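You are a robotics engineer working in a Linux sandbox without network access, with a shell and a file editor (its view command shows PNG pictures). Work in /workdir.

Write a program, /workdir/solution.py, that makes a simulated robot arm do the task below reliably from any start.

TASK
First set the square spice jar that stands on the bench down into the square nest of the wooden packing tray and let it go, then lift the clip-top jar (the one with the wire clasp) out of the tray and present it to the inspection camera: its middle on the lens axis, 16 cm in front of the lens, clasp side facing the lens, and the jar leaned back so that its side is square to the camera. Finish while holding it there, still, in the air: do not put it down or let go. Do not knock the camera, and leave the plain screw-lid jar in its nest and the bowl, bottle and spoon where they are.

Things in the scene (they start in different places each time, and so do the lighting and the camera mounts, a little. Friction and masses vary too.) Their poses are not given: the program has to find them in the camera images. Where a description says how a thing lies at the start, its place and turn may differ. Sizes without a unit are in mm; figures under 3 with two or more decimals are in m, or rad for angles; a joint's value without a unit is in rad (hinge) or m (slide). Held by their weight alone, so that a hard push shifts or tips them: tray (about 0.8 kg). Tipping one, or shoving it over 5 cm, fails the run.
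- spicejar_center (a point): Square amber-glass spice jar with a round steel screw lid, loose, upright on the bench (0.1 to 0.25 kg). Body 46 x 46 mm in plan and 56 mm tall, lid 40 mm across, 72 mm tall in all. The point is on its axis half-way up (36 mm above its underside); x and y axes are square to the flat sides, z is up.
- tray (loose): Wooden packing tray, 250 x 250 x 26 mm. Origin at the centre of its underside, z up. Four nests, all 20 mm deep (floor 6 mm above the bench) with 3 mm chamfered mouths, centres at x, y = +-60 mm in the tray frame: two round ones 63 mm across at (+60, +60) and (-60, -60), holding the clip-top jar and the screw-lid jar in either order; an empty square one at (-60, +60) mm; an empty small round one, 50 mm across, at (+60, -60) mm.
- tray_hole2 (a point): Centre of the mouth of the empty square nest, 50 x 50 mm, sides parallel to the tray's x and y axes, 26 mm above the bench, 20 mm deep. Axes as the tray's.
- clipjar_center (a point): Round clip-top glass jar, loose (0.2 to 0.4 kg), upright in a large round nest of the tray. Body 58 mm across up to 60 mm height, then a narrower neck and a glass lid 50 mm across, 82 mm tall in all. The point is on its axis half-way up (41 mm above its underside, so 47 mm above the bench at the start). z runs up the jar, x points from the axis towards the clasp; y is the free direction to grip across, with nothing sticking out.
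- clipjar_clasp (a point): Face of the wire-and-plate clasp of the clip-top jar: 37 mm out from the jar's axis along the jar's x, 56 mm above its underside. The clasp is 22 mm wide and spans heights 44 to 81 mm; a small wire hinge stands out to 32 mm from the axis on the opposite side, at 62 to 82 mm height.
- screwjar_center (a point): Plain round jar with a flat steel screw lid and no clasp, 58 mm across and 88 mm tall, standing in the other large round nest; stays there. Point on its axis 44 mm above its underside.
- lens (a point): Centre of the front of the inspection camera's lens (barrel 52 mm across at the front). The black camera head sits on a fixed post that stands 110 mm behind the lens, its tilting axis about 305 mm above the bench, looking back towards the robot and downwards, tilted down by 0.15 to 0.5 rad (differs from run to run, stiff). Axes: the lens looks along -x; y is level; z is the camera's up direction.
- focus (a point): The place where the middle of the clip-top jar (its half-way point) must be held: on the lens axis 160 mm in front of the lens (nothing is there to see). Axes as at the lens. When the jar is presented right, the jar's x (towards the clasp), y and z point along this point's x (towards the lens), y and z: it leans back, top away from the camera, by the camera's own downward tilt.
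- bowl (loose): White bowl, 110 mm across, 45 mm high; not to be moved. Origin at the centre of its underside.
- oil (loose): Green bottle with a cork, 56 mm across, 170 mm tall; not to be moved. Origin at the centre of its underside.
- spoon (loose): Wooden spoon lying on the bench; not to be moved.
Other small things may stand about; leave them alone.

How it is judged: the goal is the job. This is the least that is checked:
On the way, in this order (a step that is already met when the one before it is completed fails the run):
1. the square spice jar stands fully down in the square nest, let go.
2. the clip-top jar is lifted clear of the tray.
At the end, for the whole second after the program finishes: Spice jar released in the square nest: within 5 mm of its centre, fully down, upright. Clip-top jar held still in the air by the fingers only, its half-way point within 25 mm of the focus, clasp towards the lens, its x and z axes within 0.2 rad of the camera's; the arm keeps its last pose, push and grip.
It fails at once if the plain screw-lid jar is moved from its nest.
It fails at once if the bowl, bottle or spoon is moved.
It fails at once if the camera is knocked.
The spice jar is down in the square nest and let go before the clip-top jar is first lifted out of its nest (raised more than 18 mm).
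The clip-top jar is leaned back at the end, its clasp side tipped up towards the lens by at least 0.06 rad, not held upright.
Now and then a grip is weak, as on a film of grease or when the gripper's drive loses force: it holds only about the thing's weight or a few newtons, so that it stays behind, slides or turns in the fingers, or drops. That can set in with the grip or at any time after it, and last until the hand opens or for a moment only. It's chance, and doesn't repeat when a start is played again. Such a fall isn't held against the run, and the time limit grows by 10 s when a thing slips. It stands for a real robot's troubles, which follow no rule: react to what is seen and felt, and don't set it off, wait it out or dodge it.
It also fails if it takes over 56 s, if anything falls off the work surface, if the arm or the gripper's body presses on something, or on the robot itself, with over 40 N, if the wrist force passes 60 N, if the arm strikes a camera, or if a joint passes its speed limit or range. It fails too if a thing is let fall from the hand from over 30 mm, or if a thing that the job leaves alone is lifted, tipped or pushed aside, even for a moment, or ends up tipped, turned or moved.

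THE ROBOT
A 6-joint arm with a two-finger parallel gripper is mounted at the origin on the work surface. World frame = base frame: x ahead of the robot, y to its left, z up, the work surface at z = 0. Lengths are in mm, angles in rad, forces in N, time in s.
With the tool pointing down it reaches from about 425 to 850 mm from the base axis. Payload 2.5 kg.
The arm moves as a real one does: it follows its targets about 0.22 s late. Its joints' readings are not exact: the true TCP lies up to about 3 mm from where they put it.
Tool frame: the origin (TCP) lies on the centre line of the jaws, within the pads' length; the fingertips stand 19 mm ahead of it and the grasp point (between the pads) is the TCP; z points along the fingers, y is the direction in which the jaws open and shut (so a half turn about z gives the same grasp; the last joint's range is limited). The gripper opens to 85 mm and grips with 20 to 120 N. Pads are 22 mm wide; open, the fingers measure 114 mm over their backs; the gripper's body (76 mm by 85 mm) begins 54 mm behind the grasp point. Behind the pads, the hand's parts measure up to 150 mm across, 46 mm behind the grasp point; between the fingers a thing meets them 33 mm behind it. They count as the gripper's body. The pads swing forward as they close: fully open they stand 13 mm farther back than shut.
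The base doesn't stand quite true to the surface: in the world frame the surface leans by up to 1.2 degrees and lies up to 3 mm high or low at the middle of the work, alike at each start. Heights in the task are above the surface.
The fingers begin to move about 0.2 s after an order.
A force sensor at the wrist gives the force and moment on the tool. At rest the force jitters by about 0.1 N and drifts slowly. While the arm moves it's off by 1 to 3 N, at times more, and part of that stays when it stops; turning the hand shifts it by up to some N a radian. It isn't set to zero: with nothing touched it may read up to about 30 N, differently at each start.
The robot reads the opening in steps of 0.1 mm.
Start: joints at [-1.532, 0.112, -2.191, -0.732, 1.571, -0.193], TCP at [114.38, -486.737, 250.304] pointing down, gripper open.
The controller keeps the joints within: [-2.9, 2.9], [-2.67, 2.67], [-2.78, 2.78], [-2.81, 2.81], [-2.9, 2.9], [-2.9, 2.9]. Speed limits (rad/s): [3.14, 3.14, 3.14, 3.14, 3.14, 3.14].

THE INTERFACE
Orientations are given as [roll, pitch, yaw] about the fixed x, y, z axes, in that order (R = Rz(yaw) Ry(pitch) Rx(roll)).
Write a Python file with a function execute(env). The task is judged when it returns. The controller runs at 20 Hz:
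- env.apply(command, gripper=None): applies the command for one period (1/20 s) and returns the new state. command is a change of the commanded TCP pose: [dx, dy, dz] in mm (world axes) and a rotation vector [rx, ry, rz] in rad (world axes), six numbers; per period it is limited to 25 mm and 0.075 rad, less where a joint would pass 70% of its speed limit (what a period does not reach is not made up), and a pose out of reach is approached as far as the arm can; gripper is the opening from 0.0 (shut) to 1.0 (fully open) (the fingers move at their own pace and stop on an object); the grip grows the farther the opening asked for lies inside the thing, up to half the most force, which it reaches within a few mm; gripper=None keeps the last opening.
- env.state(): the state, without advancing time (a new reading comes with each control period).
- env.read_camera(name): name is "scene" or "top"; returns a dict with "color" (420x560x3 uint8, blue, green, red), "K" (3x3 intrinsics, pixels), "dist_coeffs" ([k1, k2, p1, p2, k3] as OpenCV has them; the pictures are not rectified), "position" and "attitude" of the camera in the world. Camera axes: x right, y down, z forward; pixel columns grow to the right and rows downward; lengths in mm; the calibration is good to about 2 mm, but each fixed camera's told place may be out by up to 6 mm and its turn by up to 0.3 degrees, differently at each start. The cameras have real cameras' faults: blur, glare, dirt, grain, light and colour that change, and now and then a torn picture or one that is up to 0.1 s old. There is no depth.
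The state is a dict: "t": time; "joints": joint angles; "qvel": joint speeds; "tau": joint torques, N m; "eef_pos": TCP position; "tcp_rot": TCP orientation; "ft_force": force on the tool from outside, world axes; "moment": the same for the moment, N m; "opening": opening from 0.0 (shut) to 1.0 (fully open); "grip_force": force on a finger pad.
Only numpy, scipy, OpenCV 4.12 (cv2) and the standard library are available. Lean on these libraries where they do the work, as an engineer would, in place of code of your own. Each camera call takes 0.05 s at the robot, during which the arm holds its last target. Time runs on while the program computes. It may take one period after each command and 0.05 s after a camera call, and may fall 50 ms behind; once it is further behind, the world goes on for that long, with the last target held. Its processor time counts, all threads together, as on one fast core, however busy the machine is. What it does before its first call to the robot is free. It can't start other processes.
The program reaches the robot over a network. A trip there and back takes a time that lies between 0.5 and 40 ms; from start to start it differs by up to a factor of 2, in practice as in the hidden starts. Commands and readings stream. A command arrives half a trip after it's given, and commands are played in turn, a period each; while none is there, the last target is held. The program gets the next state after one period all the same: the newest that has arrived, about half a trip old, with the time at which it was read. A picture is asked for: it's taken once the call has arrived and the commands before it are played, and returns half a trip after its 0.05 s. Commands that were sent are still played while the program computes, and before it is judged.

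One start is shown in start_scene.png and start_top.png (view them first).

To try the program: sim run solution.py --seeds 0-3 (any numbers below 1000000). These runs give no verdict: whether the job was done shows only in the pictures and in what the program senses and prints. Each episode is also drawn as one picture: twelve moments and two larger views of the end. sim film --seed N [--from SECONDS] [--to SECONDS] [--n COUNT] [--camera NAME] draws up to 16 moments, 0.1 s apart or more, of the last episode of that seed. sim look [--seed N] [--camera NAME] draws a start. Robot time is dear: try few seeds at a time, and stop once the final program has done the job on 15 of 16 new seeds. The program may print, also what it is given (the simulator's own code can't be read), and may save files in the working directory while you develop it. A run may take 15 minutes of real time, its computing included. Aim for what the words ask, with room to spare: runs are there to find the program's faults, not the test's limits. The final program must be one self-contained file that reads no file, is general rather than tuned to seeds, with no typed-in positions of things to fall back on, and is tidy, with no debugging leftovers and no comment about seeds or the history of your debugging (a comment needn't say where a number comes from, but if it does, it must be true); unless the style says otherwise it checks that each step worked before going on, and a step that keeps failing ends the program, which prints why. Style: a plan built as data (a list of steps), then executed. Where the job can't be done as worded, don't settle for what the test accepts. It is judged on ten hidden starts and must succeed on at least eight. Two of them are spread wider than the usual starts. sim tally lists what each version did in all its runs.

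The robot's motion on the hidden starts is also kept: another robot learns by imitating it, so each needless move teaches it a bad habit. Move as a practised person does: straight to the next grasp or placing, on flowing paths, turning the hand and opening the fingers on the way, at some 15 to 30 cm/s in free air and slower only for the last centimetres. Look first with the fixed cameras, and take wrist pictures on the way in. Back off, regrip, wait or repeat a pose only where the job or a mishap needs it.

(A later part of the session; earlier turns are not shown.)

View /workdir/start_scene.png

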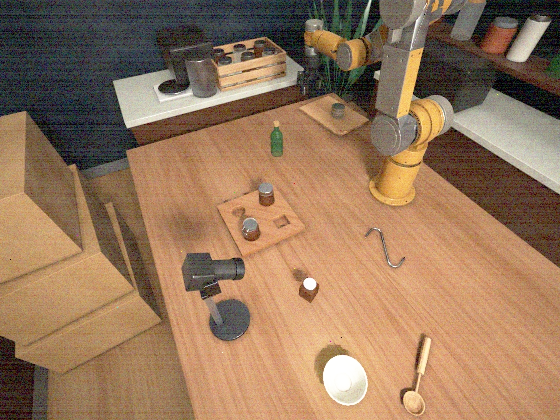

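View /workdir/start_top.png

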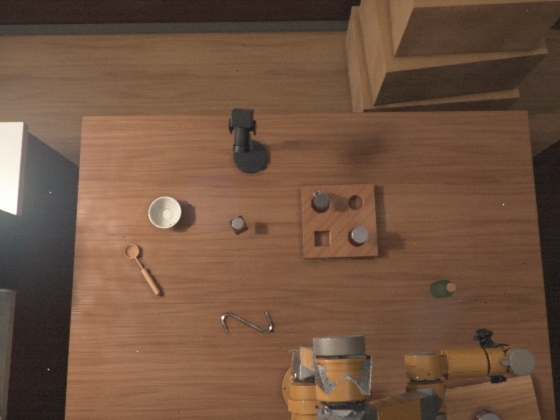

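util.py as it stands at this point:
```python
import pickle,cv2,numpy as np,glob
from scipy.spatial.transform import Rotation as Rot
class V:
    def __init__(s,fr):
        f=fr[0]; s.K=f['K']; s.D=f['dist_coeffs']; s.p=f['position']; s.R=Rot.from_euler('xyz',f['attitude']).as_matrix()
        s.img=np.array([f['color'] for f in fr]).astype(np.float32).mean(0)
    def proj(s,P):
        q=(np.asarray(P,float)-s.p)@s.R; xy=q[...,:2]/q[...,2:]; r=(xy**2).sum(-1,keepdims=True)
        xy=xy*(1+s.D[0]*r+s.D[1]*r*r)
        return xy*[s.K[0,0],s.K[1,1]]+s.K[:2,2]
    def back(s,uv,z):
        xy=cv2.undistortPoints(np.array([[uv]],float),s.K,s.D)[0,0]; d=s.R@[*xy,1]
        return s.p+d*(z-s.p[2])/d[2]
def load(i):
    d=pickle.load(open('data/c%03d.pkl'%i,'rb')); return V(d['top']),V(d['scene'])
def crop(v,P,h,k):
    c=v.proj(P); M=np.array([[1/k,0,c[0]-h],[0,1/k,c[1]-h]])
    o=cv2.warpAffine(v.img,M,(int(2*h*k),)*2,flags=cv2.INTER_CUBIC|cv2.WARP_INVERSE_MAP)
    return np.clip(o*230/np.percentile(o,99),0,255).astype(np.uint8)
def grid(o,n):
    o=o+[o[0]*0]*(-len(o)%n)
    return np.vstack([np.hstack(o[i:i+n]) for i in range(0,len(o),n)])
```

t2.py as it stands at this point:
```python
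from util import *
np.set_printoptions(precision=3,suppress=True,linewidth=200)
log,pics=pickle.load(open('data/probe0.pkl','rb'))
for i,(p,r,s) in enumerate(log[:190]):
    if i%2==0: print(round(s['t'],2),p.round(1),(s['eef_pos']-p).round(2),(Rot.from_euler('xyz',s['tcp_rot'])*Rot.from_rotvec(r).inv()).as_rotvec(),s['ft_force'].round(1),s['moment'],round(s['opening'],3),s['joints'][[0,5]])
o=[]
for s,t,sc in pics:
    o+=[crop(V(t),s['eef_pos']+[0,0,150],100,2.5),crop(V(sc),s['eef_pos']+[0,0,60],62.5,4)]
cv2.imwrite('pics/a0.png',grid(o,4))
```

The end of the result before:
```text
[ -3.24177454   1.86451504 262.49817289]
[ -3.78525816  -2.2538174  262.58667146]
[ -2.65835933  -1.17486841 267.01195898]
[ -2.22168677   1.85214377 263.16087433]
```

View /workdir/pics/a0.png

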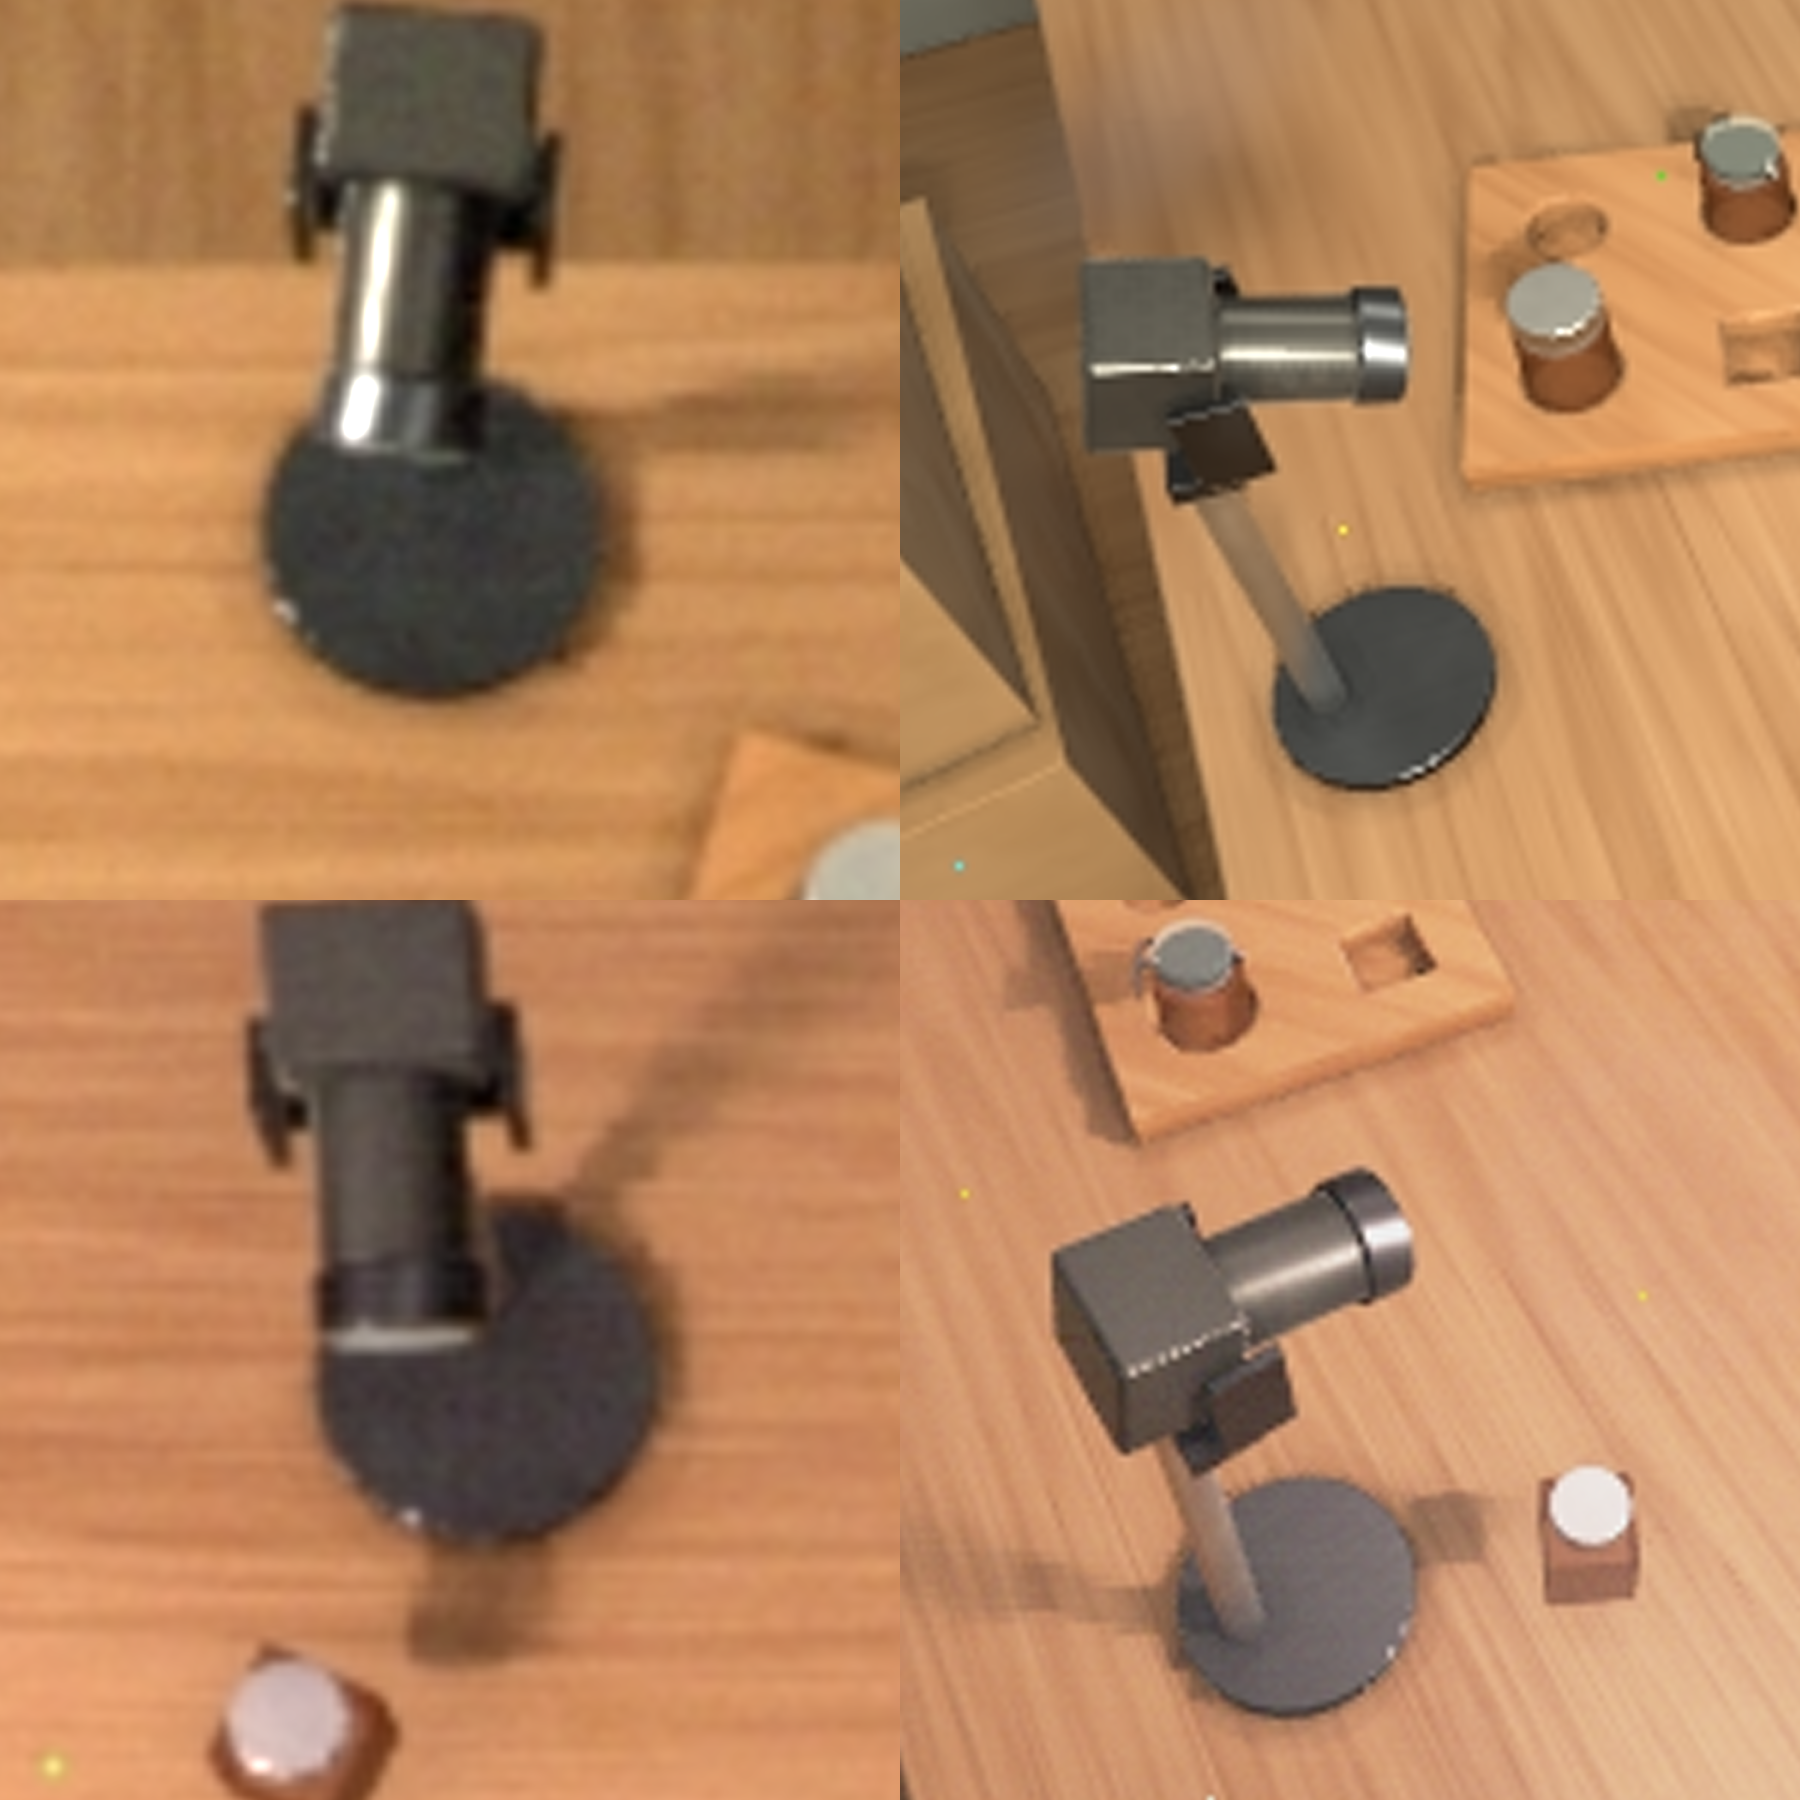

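```bash
cd /workdir; cat > vis.py <<'E'
import itertools
from collections import namedtuple

import cv2
import numpy as np
from scipy import ndimage
from scipy.optimize import least_squares
from scipy.spatial.transform import Rotation

cv2.setNumThreads(1)


class Failure(Exception):
    """A step did not work; the message says why."""


# ---------------------------------------------------------------- geometry

def turn(x=0.0, y=0.0, z=0.0):
    """The rotation matrix of a rotation vector."""
    return cv2.Rodrigues(np.array([x, y, z], float))[0]


def wrap(angle, period=2 * np.pi):
    return (angle + period / 2) % period - period / 2


def box(xs, ys, zs):
    return np.array(list(itertools.product(xs, ys, zs)), float)


def drum(radius, ends, axis="z", x=0.0):
    """The rim points of a cylinder about the z axis (shifted by x) or about the x axis."""
    a = np.linspace(0, 2 * np.pi, 32, endpoint=False)
    points = np.vstack([np.c_[x + radius * np.cos(a), radius * np.sin(a), np.full(32, end)] for end in ends])
    return points if axis == "z" else points[:, [2, 0, 1]]


# A part is a convex solid fixed in a frame, with the picture channel in which it is brighter
# than its surroundings (None: it only hides other parts).
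Part = namedtuple("Part", "frame solid channel")

D = dict(hx0=-32,hx1=30,hy=30,hz0=-30,hz1=30,br=23,rx=-90,lx=-110,lz=0,pz=305,fr=60,fx=-30,fz=8,
  cr=25,cz0=72,cz1=80,sr=27,sz0=76,sz1=88,pr=20,pz0=60,pz1=72,pb=23,pbz=56,wr=33,wz0=238,wz1=263,tw=125,jr=29)
def parts(D):
    d=type('d',(),D); up=np.array([0,0,d.lz])
    return [
    Part("head", box((d.hx0, d.hx1), (-d.hy, d.hy), (d.hz0, d.hz1))+up, "dark"),
    Part("head", drum(d.br, (d.rx, d.hx0), "x")+up, "dark"),
    Part("head", drum(26, (d.lx, d.rx), "x")+up, "dark"),
    Part("stand", box((-30, 30), (-42, 42), (250, 315)), None),
    Part("stand", drum(11, (8, 260)), None),
    Part("stand", drum(d.fr, (0, d.fz), x=d.fx), "dark"),
    Part("spice", drum(d.pr, (d.pz0, d.pz1)), "grey"),
    Part("spice", box((-d.pb, d.pb), (-d.pb, d.pb), (0, d.pbz)), "dark"),
    Part("screw", drum(d.sr, (d.sz0, d.sz1)), "grey"),
    Part("screw", drum(d.jr, (20, 66)), "dark"),
    Part("clip", box((26, 37), (-11, 11), (44, 81)), None),
    Part("clip", drum(d.cr, (d.cz0, d.cz1)), "grey"),
    Part("clip", drum(d.jr, (20, 60)), "dark"),
    Part("tray", box((-d.tw, d.tw), (-d.tw, d.tw), (0, 26)), "any"),
    ], [Part("hand", drum(d.wr, (-d.wz1, -d.wz0)), "grey")]
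THINGS, HAND = parts(D)
BENCH = (2.7, 0.0070, -0.0142)
BENCH_MIDDLE = np.array([500.0, 0.0])


# ---------------------------------------------------------------- pictures

class Picture:
    """Several frames of one camera merged into one, with the channels that the fits use."""

    def __init__(self, name, frames):
        self.name = name
        self.K, self.dist = frames[0]["K"], frames[0]["dist_coeffs"]
        self.position = np.asarray(frames[0]["position"], float)
        self.attitude = Rotation.from_euler("xyz", frames[0]["attitude"]).as_matrix()
        self.color = np.mean([f["color"] for f in frames], axis=0, dtype=np.float32)
        blue, _, red = cv2.split(self.color)
        wood = np.median(red[::4, ::4] / (blue[::4, ::4] + 1))
        self.channel = {"grey": wood * blue - red, "dark": -red, "any": self.color}
        soft = np.log(cv2.GaussianBlur(self.color, (0, 0), 0.7) + 8)
        self.greyness = soft[..., 0] - soft[..., 2]
        self.darkness = -soft[..., 2]
        self.greenness = soft[..., 1] - soft[..., 2]

    def project(self, points, error):
        """Pixels of world points; error is the camera's shift and turn from its told pose."""
        q = (points - self.position - error[:3]) @ (turn(*error[3:]) @ self.attitude)
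        xy = q[..., :2] / q[..., 2:]
        r2 = (xy * xy).sum(-1, keepdims=True)
        return xy * (1 + r2 * (self.dist[0] + r2 * self.dist[1])) * np.diag(self.K)[:2] + self.K[:2, 2]


def sample(image, pixels):
    """The image's values at an array of pixel positions."""
    flat = pixels.astype(np.float32).reshape(len(pixels), -1, 2)
    values = cv2.remap(image, flat, None, cv2.INTER_LINEAR, borderMode=cv2.BORDER_REPLICATE)
    return values.reshape(pixels.shape[:-1] + image.shape[2:])


def outline(pixels, spacing=2.0):
    """Points along the convex hull of pixels: weights of the pixels that give each, and outward normals."""
    hull = cv2.convexHull(pixels.astype(np.float32), returnPoints=False)[:, 0]
    after = np.roll(hull, -1)
    sides = pixels[after] - pixels[hull]
    lengths = np.linalg.norm(sides, axis=1) + 1e-9
    ends = np.cumsum(lengths)
    along = np.arange(spacing / 2, ends[-1], spacing)
    side = np.searchsorted(ends, along)
    rest = (ends[side] - along) / lengths[side]
    blend = np.zeros((len(along), len(pixels)))
    blend[np.arange(len(along)), hull[side]] = rest
    blend[np.arange(len(along)), after[side]] = 1 - rest
    return blend, np.c_[sides[side, 1], -sides[side, 0]] / lengths[side, None]


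def covered(points, pixels, margin):
    """Which points lie inside the convex hull of pixels, grown by margin."""
    hull = cv2.convexHull(pixels.astype(np.float32))[:, 0]
    sides = np.roll(hull, -1, 0) - hull
    normals = np.c_[sides[:, 1], -sides[:, 0]] / (np.linalg.norm(sides, axis=1, keepdims=True) + 1e-9)
    return (points @ normals.T - (hull * normals).sum(1)).max(1) < margin


def find_edges(image, pixels, normals, reach):
    """For each pixel, how far along its normal the image steps down most, and by how much."""
    steps = np.arange(-reach - 1, reach + 1.01, 0.5)
    tangents = normals[:, ::-1] * (1, -1)
    grid = (pixels[:, None, None] + steps[:, None, None] * normals[:, None, None]
            + np.array([-1.0, 0.0, 1.0])[:, None] * tangents[:, None, None])
    profile = sample(image, grid).mean(2)
    drop = profile[:, :-2] - profile[:, 2:]
    if drop.ndim == 3:
        drop = np.linalg.norm(drop, axis=2)
    steps = steps[1:-1]
    best = 1 + np.argmax((drop * np.exp(-0.5 * (steps / reach) ** 2))[:, 1:-1], axis=1)
    a, b, c = (drop[np.arange(len(drop)), best + k] for k in (-1, 0, 1))
    shift = np.clip(0.5 * (c - a) / np.maximum(2 * b - a - c, 1e-6), -1, 1)
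    return steps[best] + 0.5 * shift, np.maximum(b, 0)


# ---------------------------------------------------------------- the scene model

Edges = namedtuple("Edges", "picture frame points normals targets weights dev")


class Scene:
    """Poses of the things and errors of the cameras, fitted together to outlines in the pictures."""

    PRIORS = {
        "top": (np.zeros(6), [3.0] * 3 + [0.0025] * 3),
        "scene": (np.zeros(6), [3.0] * 3 + [0.0025] * 3),
        "bench": (np.array(BENCH), [1.5, 0.003, 0.003]),
        "arm": (np.zeros(3), [1.2] * 3),
    }

    def __init__(self):
        self.values = {name: mean.copy() for name, (mean, _) in self.PRIORS.items()}
        self.edges = {}
        self.hands = {}

    def height(self, xy, values=None):
        bench = (values or self.values)["bench"]
        return bench[0] + (np.asarray(xy)[..., :2] - BENCH_MIDDLE) @ bench[1:]

    def pose(self, frame, values=None):
        """Rotation and origin of a frame in the world."""
        values = values or self.values
        if frame in self.hands:
            rotation, origin = self.hands[frame]
            return rotation, origin + values["arm"]
        x, y, yaw, *tilt = values["stand" if frame == "head" else frame]
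        bench = values["bench"]
        rotation = turn(bench[2], -bench[1]) @ turn(z=yaw)
        rise = {"head": D['pz'], "clip": 6.0, "screw": 6.0}.get(frame, 0.0)
        origin = np.array([x, y, self.height((x, y), values)]) + rise * rotation[:, 2]
        return (rotation @ turn(y=-tilt[0]) if frame == "head" else rotation), origin

    def pixels(self, picture, frame, points, values=None):
        values = values or self.values
        rotation, origin = self.pose(frame, values)
        return picture.project(points @ rotation.T + origin, values[picture.name])

    def trace(self, picture, parts, reach, frames=None):
        """Look for the parts' visible outlines within reach pixels of where the model has them."""
        drawn = [self.pixels(picture, part.frame, part.solid) for part in parts]
        found = {}
        for i, part in enumerate(parts):
            if part.channel is None or (frames and part.frame not in frames):
                continue
            blend, normals = outline(drawn[i])
            pixels = blend @ drawn[i]
            seen = ((pixels > 3) & (pixels < np.array(picture.color.shape[1::-1]) - 4)).all(1)
            for j, other in enumerate(parts):
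                if j < i or (j > i and (other.frame, other.channel) == (part.frame, part.channel)):
                    seen &= ~covered(pixels, drawn[j], 1.0)
            found[picture, part.frame, i] = None
            if seen.sum() < 4:
                continue
            blend, normals, pixels = blend[seen], normals[seen], pixels[seen]
            offset, step = find_edges(picture.channel[part.channel], pixels, normals, reach)
            weights = np.minimum(step / (np.percentile(step, 60) + 1), 1) / np.hypot(1, 3 * offset / reach)
            found[picture, part.frame, i] = Edges(picture, part.frame, blend @ part.solid, normals, (pixels * normals).sum(1) + offset, weights, (i,blend,offset,step))
        return found

    def solve(self, names):
        """Move the named values so that the model's outlines meet the edges found."""
        splits = np.cumsum([len(self.values[name]) for name in names])[:-1]
        start = np.concatenate([self.values[name] for name in names])
        edges = [e for e in self.edges.values() if e]
        frames = {e.frame for e in edges}
        by_camera = [[e for e in edges if e.picture.name == name] for name in ("top", "scene")]
        stacked = [(group, np.vstack([e.normals for e in group]), np.hstack([e.targets for e in group]),
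                    np.hstack([e.weights for e in group])) for group in by_camera if group]

        def residuals(x):
            values = {**self.values, **dict(zip(names, np.split(x, splits)))}
            poses = {frame: self.pose(frame, values) for frame in frames}
            rows = [0.01 * (x - start)] + [(values[name] - mean) / spread for name, (mean, spread) in self.PRIORS.items()]
            for group, normals, targets, weights in stacked:
                picture = group[0].picture
                points = np.vstack([e.points @ poses[e.frame][0].T + poses[e.frame][1] for e in group])
                rows.append(((picture.project(points, values[picture.name]) * normals).sum(1) - targets) * weights / 0.5)
            return np.concatenate(rows)

        step = least_squares(lambda dx: residuals(start + dx), np.zeros(len(start)), method="lm", x_scale='jac', max_nfev=1).x
        self.values.update(zip(names, np.split(start + step, splits)))

    def fit(self, pictures, parts, names, reaches):
        for reach in reaches:
            for picture in pictures:
                self.edges.update(self.trace(picture, parts, reach))
            self.solve(names)

    def plan_view(self, picture, image, height):
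        """The image as it lies on a level above the bench, on the cells of GRID."""
        points = np.dstack([GRID, self.height(GRID) + height])
        return sample(image, picture.project(points, self.values[picture.name]))


CELL = 4.0
GRID = np.dstack(np.meshgrid(np.arange(150, 980, CELL), np.arange(-640, 660, CELL), indexing="ij"))


def disc_response(plan, radius):
    """How much brighter a disc is than nearly all of the ring round it."""
    size = int(2 * 0.7 * radius / CELL) | 1
    inside = cv2.blur(plan, (size, size))
    soft = cv2.blur(plan, (3, 3))
    angles = np.linspace(0, 2 * np.pi, 8, endpoint=False)
    shifts = np.round((radius + 14) / CELL * np.c_[np.cos(angles), np.sin(angles)]).astype(int)
    return inside - np.sort([np.roll(soft, shift, (0, 1)) for shift in shifts], axis=0)[-3]


def peaks(response, count):
    response = cv2.GaussianBlur(response, (0, 0), 1.0)
    cells = np.argwhere(response == ndimage.maximum_filter(response, 11))
    cells = cells[np.argsort(-response[tuple(cells.T)])[:count]]
    return [(GRID[tuple(cell)], response[tuple(cell)]) for cell in cells]
E
cat > t5.py <<'E'
from vis import *
import pickle,time
np.set_printoptions(precision=2,suppress=True,linewidth=200)
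for i in range(16):
    d=pickle.load(open('data/c%03d.pkl'%i,'rb')); t0=time.process_time()
    T=Picture('top',d['top']);S=Picture('scene',d['scene']); sc=Scene()
    r=disc_response(sc.plan_view(T,T.greyness,80),24)
    r2=ndimage.maximum_filter(disc_response(sc.plan_view(S,S.greyness,76),28),9)
    print(i,[(tuple(p.astype(int).tolist()),round(float(s),2),round(float(r2[int((p[0]-150)/4),int((p[1]+640)/4)]),2)) for p,s in peaks(r,7)])
    f=[disc_response(sc.plan_view(p,p.greyness+p.darkness,5),60) for p in (T,S)]
    print('   ',[(p,round(float(s),2)) for p,s in peaks(np.minimum(f[0],ndimage.maximum_filter(f[1],5)),3)],time.process_time()-t0)
E
python3 t5.py
```

```text
0 [((590, -240), 0.63, 0.55), ((434, -312), 0.57, 0.44), ((390, 308), 0.37, 0.34), ((150, -548), 0.36, -0.01), ((150, -100), 0.34, -0.03), ((334, -420), 0.22, 0.18), ((850, 176), 0.14, 0.01)]
    [(array([734., 160.]), 0.79), (array([ 350., -424.]), 0.38), (array([978., -32.]), 0.37)] 0.06191467699999986
1 [((582, -168), 0.55, 0.5), ((662, -20), 0.52, 0.57), ((150, -540), 0.52, -0.07), ((486, 136), 0.41, 0.37), ((150, -108), 0.36, -0.08), ((370, -428), 0.19, 0.18), ((226, 276), 0.16, 0.02)]
    [(array([806.,  28.]), 0.91), (array([978.,  24.]), 0.58), (array([ 978., -640.]), 0.43)] 0.05335978100000016
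2 [((542, -200), 0.64, 0.57), ((694, -120), 0.63, 0.62), ((154, -52), 0.4, -0.0), ((510, 336), 0.4, 0.41), ((158, -120), 0.39, -0.01), ((162, -544), 0.36, -0.0), ((150, -20), 0.33, -0.0)]
    [(array([846.,  28.]), 1.43), (array([830.,  80.]), 0.66), (array([978.,  16.]), 0.55)] 0.050482848999999996
3 [((462, -288), 0.55, 0.52), ((582, -160), 0.53, 0.53), ((150, -548), 0.45, 0.0), ((530, 224), 0.37, 0.43), ((966, 236), 0.16, -0.1), ((850, 244), 0.14, 0.05), ((930, 224), 0.14, -0.0)]
    [(array([818., 188.]), 1.28), (array([774., 208.]), 0.64), (array([970., 236.]), 0.39)] 0.04514276500000003
4 [((558, -280), 0.63, 0.51), ((710, -204), 0.6, 0.31), ((486, 260), 0.38, 0.39), ((150, -540), 0.34, -0.04), ((354, -388), 0.17, 0.17), ((942, -184), 0.17, 0.02), ((222, 272), 0.11, 0.01)]
    [(array([814.,  -8.]), 1.24), (array([798., -52.]), 0.61), (array([962.,  24.]), 0.5)] 0.044069323999999854
5 [((150, -544), 0.49, 0.02), ((498, -252), 0.48, 0.56), ((634, -152), 0.47, 0.56), ((470, 232), 0.36, 0.48), ((150, -68), 0.31, -0.01), ((150, -100), 0.31, 0.01), ((234, 264), 0.14, 0.02)]
    [(array([782., 196.]), 1.13), (array([ 978., -264.]), 0.42), (array([ 978., -432.]), 0.35)] 0.04172296199999992
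6 [((658, -140), 0.67, 0.56), ((530, -252), 0.59, 0.46), ((610, 272), 0.43, 0.38), ((150, -552), 0.42, -0.04), ((150, -28), 0.31, 0.0), ((150, -88), 0.3, 0.03), ((150, -136), 0.28, 0.03)]
    [(array([754., 216.]), 0.98), (array([ 978., -184.]), 0.44), (array([ 978., -640.]), 0.44)] 0.04934108800000003
7 [((598, 32), 0.58, 0.42), ((454, -64), 0.55, 0.47), ((154, -28), 0.42, -0.26), ((386, 204), 0.41, 0.4), ((158, -128), 0.37, -0.15), ((166, -552), 0.35, 0.0), ((342, -412), 0.17, 0.15)]
    [(array([810.,  40.]), 1.29), (array([950.,  40.]), 1.02), (array([786.,  96.]), 0.5)] 0.05032411899999989
8 [((542, -240), 0.64, 0.49), ((634, -96), 0.56, 0.21), ((490, 388), 0.47, 0.33), ((150, -552), 0.46, -0.0), ((150, -104), 0.34, -0.03), ((150, -60), 0.33, -0.02), ((306, -460), 0.21, 0.2)]
    [(array([746.,  88.]), 1.15), (array([ 310., -472.]), 0.42), (array([ 978., -596.]), 0.28)] 0.04929227800000002
9 [((426, -376), 0.54, 0.48), ((518, -236), 0.49, 0.55), ((442, 300), 0.37, 0.28), ((162, -544), 0.34, -0.02), ((150, -40), 0.33, 0.0), ((150, -80), 0.32, -0.0), ((270, -492), 0.13, 0.14)]
    [(array([762., 144.]), 1.25), (array([718., 168.]), 0.48), (array([558., 464.]), 0.42)] 0.04691000600000006
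10 [((630, -132), 0.63, 0.61), ((482, -220), 0.58, 0.49), ((150, -540), 0.41, -0.0), ((526, 392), 0.39, 0.4), ((150, -96), 0.32, 0.0), ((150, -16), 0.25, 0.01), ((214, 280), 0.13, 0.02)]
    [(array([798., -16.]), 1.06), (array([978., -44.]), 0.56), (array([978.,  -8.]), 0.56)] 0.04771510699999992
11 [((150, -552), 0.37, -0.01), ((418, -112), 0.37, 0.56), ((566, -36), 0.37, 0.61), ((366, 300), 0.32, 0.46), ((322, -440), 0.26, 0.2), ((930, -640), 0.19, 0.18), ((966, -280), 0.14, -0.01)]
    [(array([782.,  24.]), 0.93), (array([762., -28.]), 0.37), (array([ 334., -464.]), 0.36)] 0.046957216000000024
12 [((554, -152), 0.62, 0.5), ((406, -244), 0.61, 0.47), ((358, 280), 0.43, 0.42), ((150, -80), 0.37, -0.09), ((150, -540), 0.25, -0.07), ((418, -388), 0.15, 0.18), ((858, 212), 0.13, 0.01)]
    [(array([746., 180.]), 1.18), (array([ 978., -384.]), 0.4), (array([ 978., -300.]), 0.4)] 0.04889754699999993
13 [((454, -168), 0.5, 0.5), ((594, -72), 0.43, 0.52), ((370, 420), 0.43, 0.46), ((162, -544), 0.38, -0.01), ((150, -96), 0.33, 0.01), ((394, -460), 0.25, 0.21), ((238, 272), 0.16, 0.04)]
    [(array([714., 172.]), 0.85), (array([ 978., -640.]), 0.6), (array([ 402., -480.]), 0.48)] 0.05254023100000005
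14 [((654, -156), 0.53, 0.61), ((566, -304), 0.52, 0.53), ((150, -544), 0.48, 0.0), ((570, 308), 0.39, 0.47), ((318, -468), 0.23, 0.29), ((150, -76), 0.18, -0.02), ((150, -112), 0.18, -0.0)]
    [(array([758.,  92.]), 1.27), (array([742., 144.]), 0.5), (array([ 310., -480.]), 0.38)] 0.04850748800000004
15 [((470, -196), 0.56, 0.46), ((622, -116), 0.53, 0.51), ((150, -544), 0.44, -0.09), ((442, 84), 0.42, 0.42), ((150, -124), 0.15, -0.12), ((234, 268), 0.15, 0.05), ((714, 112), 0.14, -0.01)]
    [(array([710., 144.]), 1.22), (array([ 978., -356.]), 0.6), (array([ 978., -544.]), 0.59)] 0.046501045999999935
```

```bash
cd /workdir; cat >> vis.py <<'E'


SQUARE_NEST, SMALL_NEST = np.array([-60.0, 60.0, 0.0]), np.array([60.0, -60.0, 0.0])


def edge_strength(scene, pictures, frame, solid, channel, values=None):
    """The mean step of a channel across a solid's outline."""
    total = 0.0
    for picture in pictures:
        drawn = scene.pixels(picture, frame, solid, values)
        blend, normals = outline(drawn)
        total += np.sqrt(find_edges(picture.channel[channel], blend @ drawn, normals, 1.0)[1]).mean()
    return total


def find_lids(scene, top, side, height, count):
    """Places and scores of the small grey discs that both cameras see at about this height."""
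    responses = [disc_response(scene.plan_view(p, p.greyness, height), r) for p, r in ((top, 24), (side, 28))]
    return peaks(responses[0] + 0.7 * np.minimum(ndimage.maximum_filter(responses[1], 9), responses[0] + 0.1), count)


def guess_tray(scene, top, lids):
    """Place the tray and its two jars from the pair of lids that stand a nest diagonal apart."""
    slab = box((-125, 125), (-125, 125), (26,))
    square = box((-26, 26), (-26, 26), (24,)) + SQUARE_NEST
    small = drum(26, (24,)) + SMALL_NEST
    options = []
    for (a, score_a), (b, score_b) in itertools.permutations(lids, 2):
        if abs(np.linalg.norm(a - b) - 170) < 14:
            yaw = wrap(np.arctan2(*(a - b)[::-1]) - np.pi / 4)
            values = {**scene.values, "tray": np.r_[(a + b) / 2, yaw]}
            fit = sum(edge_strength(scene, [top], "tray", solid, "any", values) for solid in (slab, square, small))
            options.append((fit * min(score_a, score_b), values["tray"], a, b))
    if not options:
        raise Failure("no two jar lids stand as they would in the tray")
    options.sort(key=lambda option: -option[0])
    scene.dbg=[round(float(o[0]),1) for o in options]
    _, scene.values["tray"], *places = options[0]
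    darkness = [sample(top.darkness, scene.pixels(top, "tray", drum(10, (88,)) + (side, side, 0))).mean() for side in (60, -60)]
    scene.dbg+=[abs(darkness[0]-darkness[1])]
    glass = int(np.argmax(darkness))
    scene.values["clip"], scene.values["screw"] = np.r_[places[glass], 0.0], np.r_[places[1 - glass], 0.0]


def guess_spice(scene, top, lids):
    """Place the spice jar at the lid that has a dark square body under it."""
    body = box((-23, 23), (-23, 23), (0, 56))
    poses = [(np.r_[place, yaw], score) for place, score in lids for yaw in np.arange(0, np.pi / 2, np.pi / 16)]
    if not poses:
        raise Failure("the spice jar is not to be seen")
    scene.values["spice"] = max(poses, key=lambda p: p[1] * edge_strength(
        scene, [top], "spice", body, "dark", {**scene.values, "spice": p[0]}))[0]


def guess_camera(scene, pictures):
    """Find the camera's round foot, then the turn and tilt at which its head covers most black."""
    blackness = [p.greyness + p.darkness for p in pictures]
    responses = [disc_response(scene.plan_view(p, b, 5), 60) for p, b in zip(pictures, blackness)]
    foot = peaks(np.minimum(responses[0], ndimage.maximum_filter(responses[1], 5)), 1)[0][0]
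    core = np.vstack([box((-22, 0, 22), (-22, 22), (-22, 22)), drum(15, (-100, -80, -55), "x")[::4]])
    poses = [np.r_[foot - D['fx'] * np.array([np.cos(yaw), np.sin(yaw)]), yaw, tilt]
             for yaw in np.arange(-1.2, 1.21, 0.08) for tilt in (0.1, 0.25, 0.4, 0.55)]
    scene.values["stand"] = max(poses, key=lambda pose: sum(
        sample(b, scene.pixels(p, "head", core, {**scene.values, "stand": pose})).mean() for p, b in zip(pictures, blackness)))


def survey(top, side, state):
    scene = Scene()
    lids = find_lids(scene, top, side, 82, 6)
    guess_tray(scene, top, lids)
    guess_spice(scene, top, [lid for lid in find_lids(scene, top, side, 70, 6)
                             if np.abs(turn(z=-scene.values["tray"][2])[:2, :2] @ (lid[0] - scene.values["tray"][:2])).max() > 135])
    guess_camera(scene, (top, side))
    names = ["top", "scene", "bench", "spice", "clip", "screw", "stand"]
    coarse = [part._replace(channel=None) if part.channel == "dark" and part.frame not in ("head", "stand") else part for part in THINGS[:-1]]
    scene.fit((top, side), coarse, names, (7, 4))
    scene.fit((top, side), THINGS, names + ["tray"], (3, 2, 1.5))
    return scene
E
cat > dev.py <<'E'
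import vis,pickle,time,glob
from vis import *
from util import grid
np.set_printoptions(precision=3,suppress=True,linewidth=220)
def loadp(f):
    d=pickle.load(open(f,'rb')); return Picture('top',d['top']),Picture('scene',d['scene']),d['state']
def show(sc,p,frame,c,h,k):
    c=sc.pixels(p,frame,np.array([c],float))[0]; M=np.array([[1/k,0,c[0]-h],[0,1/k,c[1]-h]])
    o=cv2.warpAffine(p.color,M,(int(2*h*k),)*2,flags=cv2.INTER_CUBIC|cv2.WARP_INVERSE_MAP)
    o=np.clip(o*230/np.percentile(o,99),0,255).astype(np.uint8)
    for e in sc.edges.values():
        if e and e.picture is p:
            px=sc.pixels(p,e.frame,e.points); r=e.targets-(px*e.normals).sum(1)
            for q,n,rr,w in zip(px,e.normals,r,e.weights):
                a=(q-c+h)*k;b=(q+n*rr-c+h)*k
                cv2.line(o,tuple(a.astype(int)),tuple(b.astype(int)),(255,0,0),1);cv2.circle(o,tuple(a.astype(int)),1,(0,int(255*w),255-int(255*w)),-1)
    return o
E
cat > t6.py <<'E'
from dev import *
o=[]
for i in range(16):
    T,S,st=loadp('data/c%03d.pkl'%i);t0=time.process_time(); sc=survey(T,S,st); v=sc.values
    R,t=sc.pose('tray')
    print(i,sc.dbg,v['tray'],v['spice'],v['stand'],v['bench']*[1,100,100],((sc.pose('clip')[1]-t)@R)[:2].round(1),((sc.pose('screw')[1]-t)@R)[:2].round(1),round(time.process_time()-t0,2))
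    if i in(1,5,8,14):
        o+=[show(sc,T,'tray',(0,0,30),50,5),show(sc,S,'tray',(0,0,30),50,5),show(sc,T,'stand',(-30,0,200),50,5),show(sc,S,'stand',(0,0,200),62.5,4)]
cv2.imwrite('pics/a0.png',grid(o,4))
E
python3 t6.py
```

View /workdir/pics/a0.png

```text
0 [14.7, 13.0, np.float32(0.55076456)] [ 509.267 -280.179   -0.339] [387.849 307.827   1.06 ] [759.94  156.016  -0.201   0.325] [ 2.446  1.039 -0.906] [-60.5 -58. ] [60.1 61.2] 0.24
1 [16.1, 13.8, np.float32(0.36768055)] [ 626.452 -103.919    0.319] [488.102 127.382   0.078] [840.238  24.793   0.189   0.211] [-1.663  1.449 -1.057] [-60.1 -58.5] [60.4 61.7] 0.24
2 [17.3, 15.0, np.float32(0.48005962)] [ 616.364 -168.142   -0.286] [509.458 334.518   0.276] [877.014  26.134   0.059   0.42 ] [1.503 0.523 0.017] [-62.  -56.9] [58.5 62.9] 0.24
3 [15.1, 13.1, 1.3, 1.2, np.float32(0.58187675)] [ 521.2   -222.133    0.056] [530.781 224.338  -0.056] [848.07  186.671  -0.229   0.581] [ 2.043  1.357 -0.921] [-59.9 -58.9] [59.9 61.3] 0.25
4 [12.4, 10.6, np.float32(0.61870575)] [ 635.722 -247.634   -0.295] [488.143 258.115  -0.387] [846.53   -7.671   0.096   0.373] [-0.11   1.609 -0.984] [-60.7 -57.6] [59.4 62.7] 0.23
5 [15.6, 13.2, 1.8, 1.8, np.float32(0.44324303)] [ 565.949 -202.681   -0.152] [472.711 231.054   0.814] [813.588 203.35    0.053   0.201] [ 1.334  1.333 -1.647] [59.4 60.5] [-61.3 -59.9] 0.24
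6 [16.2, 14.4, np.float32(0.64600897)] [ 591.84  -197.372   -0.086] [614.038 270.892   1.159] [781.586 219.215   0.098   0.153] [ 2.123  0.658 -1.515] [60.1 61.4] [-60.  -59.7] 0.24
7 [13.9, 11.7, np.float32(0.45086002)] [522.615 -13.892  -0.194] [380.063 205.551  -0.008] [833.448  34.15   -0.205   0.146] [ 3.324  0.311 -1.489] [-63.5 -59.1] [56.6 59.6] 0.24
8 [11.4, 9.9, 1.7, 1.7, np.float32(0.5500159)] [ 585.777 -171.792    0.205] [489.805 387.494  -0.153] [768.956  98.933   0.416   0.281] [ 1.744  1.739 -0.97 ] [58.9 62.8] [-61.5 -58.6] 0.24
9 [16.5, 14.2, np.float32(0.42405558)] [ 467.61  -309.724    0.194] [439.1   300.341  -0.653] [791.845 147.755  -0.035   0.503] [ 2.719  1.015 -0.383] [60.7 62.8] [-59.6 -58.6] 0.24
10 [16.6, 14.4, np.float32(0.5038824)] [ 556.061 -182.151   -0.247] [526.287 389.027   1.243] [829.083 -23.648  -0.228   0.362] [-0.204  1.759 -1.089] [-59.9 -57.3] [60.9 61.8] 0.24
11 [12.5, 10.8, np.float32(0.4479246)] [494.662 -78.882  -0.324] [365.504 301.635  -0.052] [809.739  38.388   0.352   0.188] [ 0.376  1.878 -1.194] [60.5 63.3] [-60.3 -58.2] 0.22
12 [15.3, 13.2, np.float32(0.6045871)] [ 475.322 -201.29    -0.223] [354.314 274.937   1.106] [776.931 181.967   0.115   0.394] [ 2.483  1.866 -1.526] [-61.3 -59.1] [58.4 60.4] 0.24
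13 [12.2, 10.4, np.float32(0.5639167)] [ 512.43  -125.952   -0.164] [357.777 415.409   1.286] [739.754 179.152   0.211   0.603] [ 3.282  1.713 -0.844] [-62.1 -57.5] [57.2 61.2] 0.24
14 [14.6, 12.4, np.float32(0.5168457)] [ 602.407 -232.281    0.258] [565.396 305.689   0.817] [786.504  90.277  -0.049   0.341] [ 1.272  2.016 -1.404] [60.  60.4] [-60.3 -60.1] 0.24
15 [14.9, 12.6, np.float32(0.5448041)] [ 544.313 -157.533   -0.318] [438.143  83.491  -0.191] [738.237 141.323  -0.121   0.379] [ 2.133  1.543 -1.404] [58.5 62.4] [-61.9 -58.7] 0.23
```

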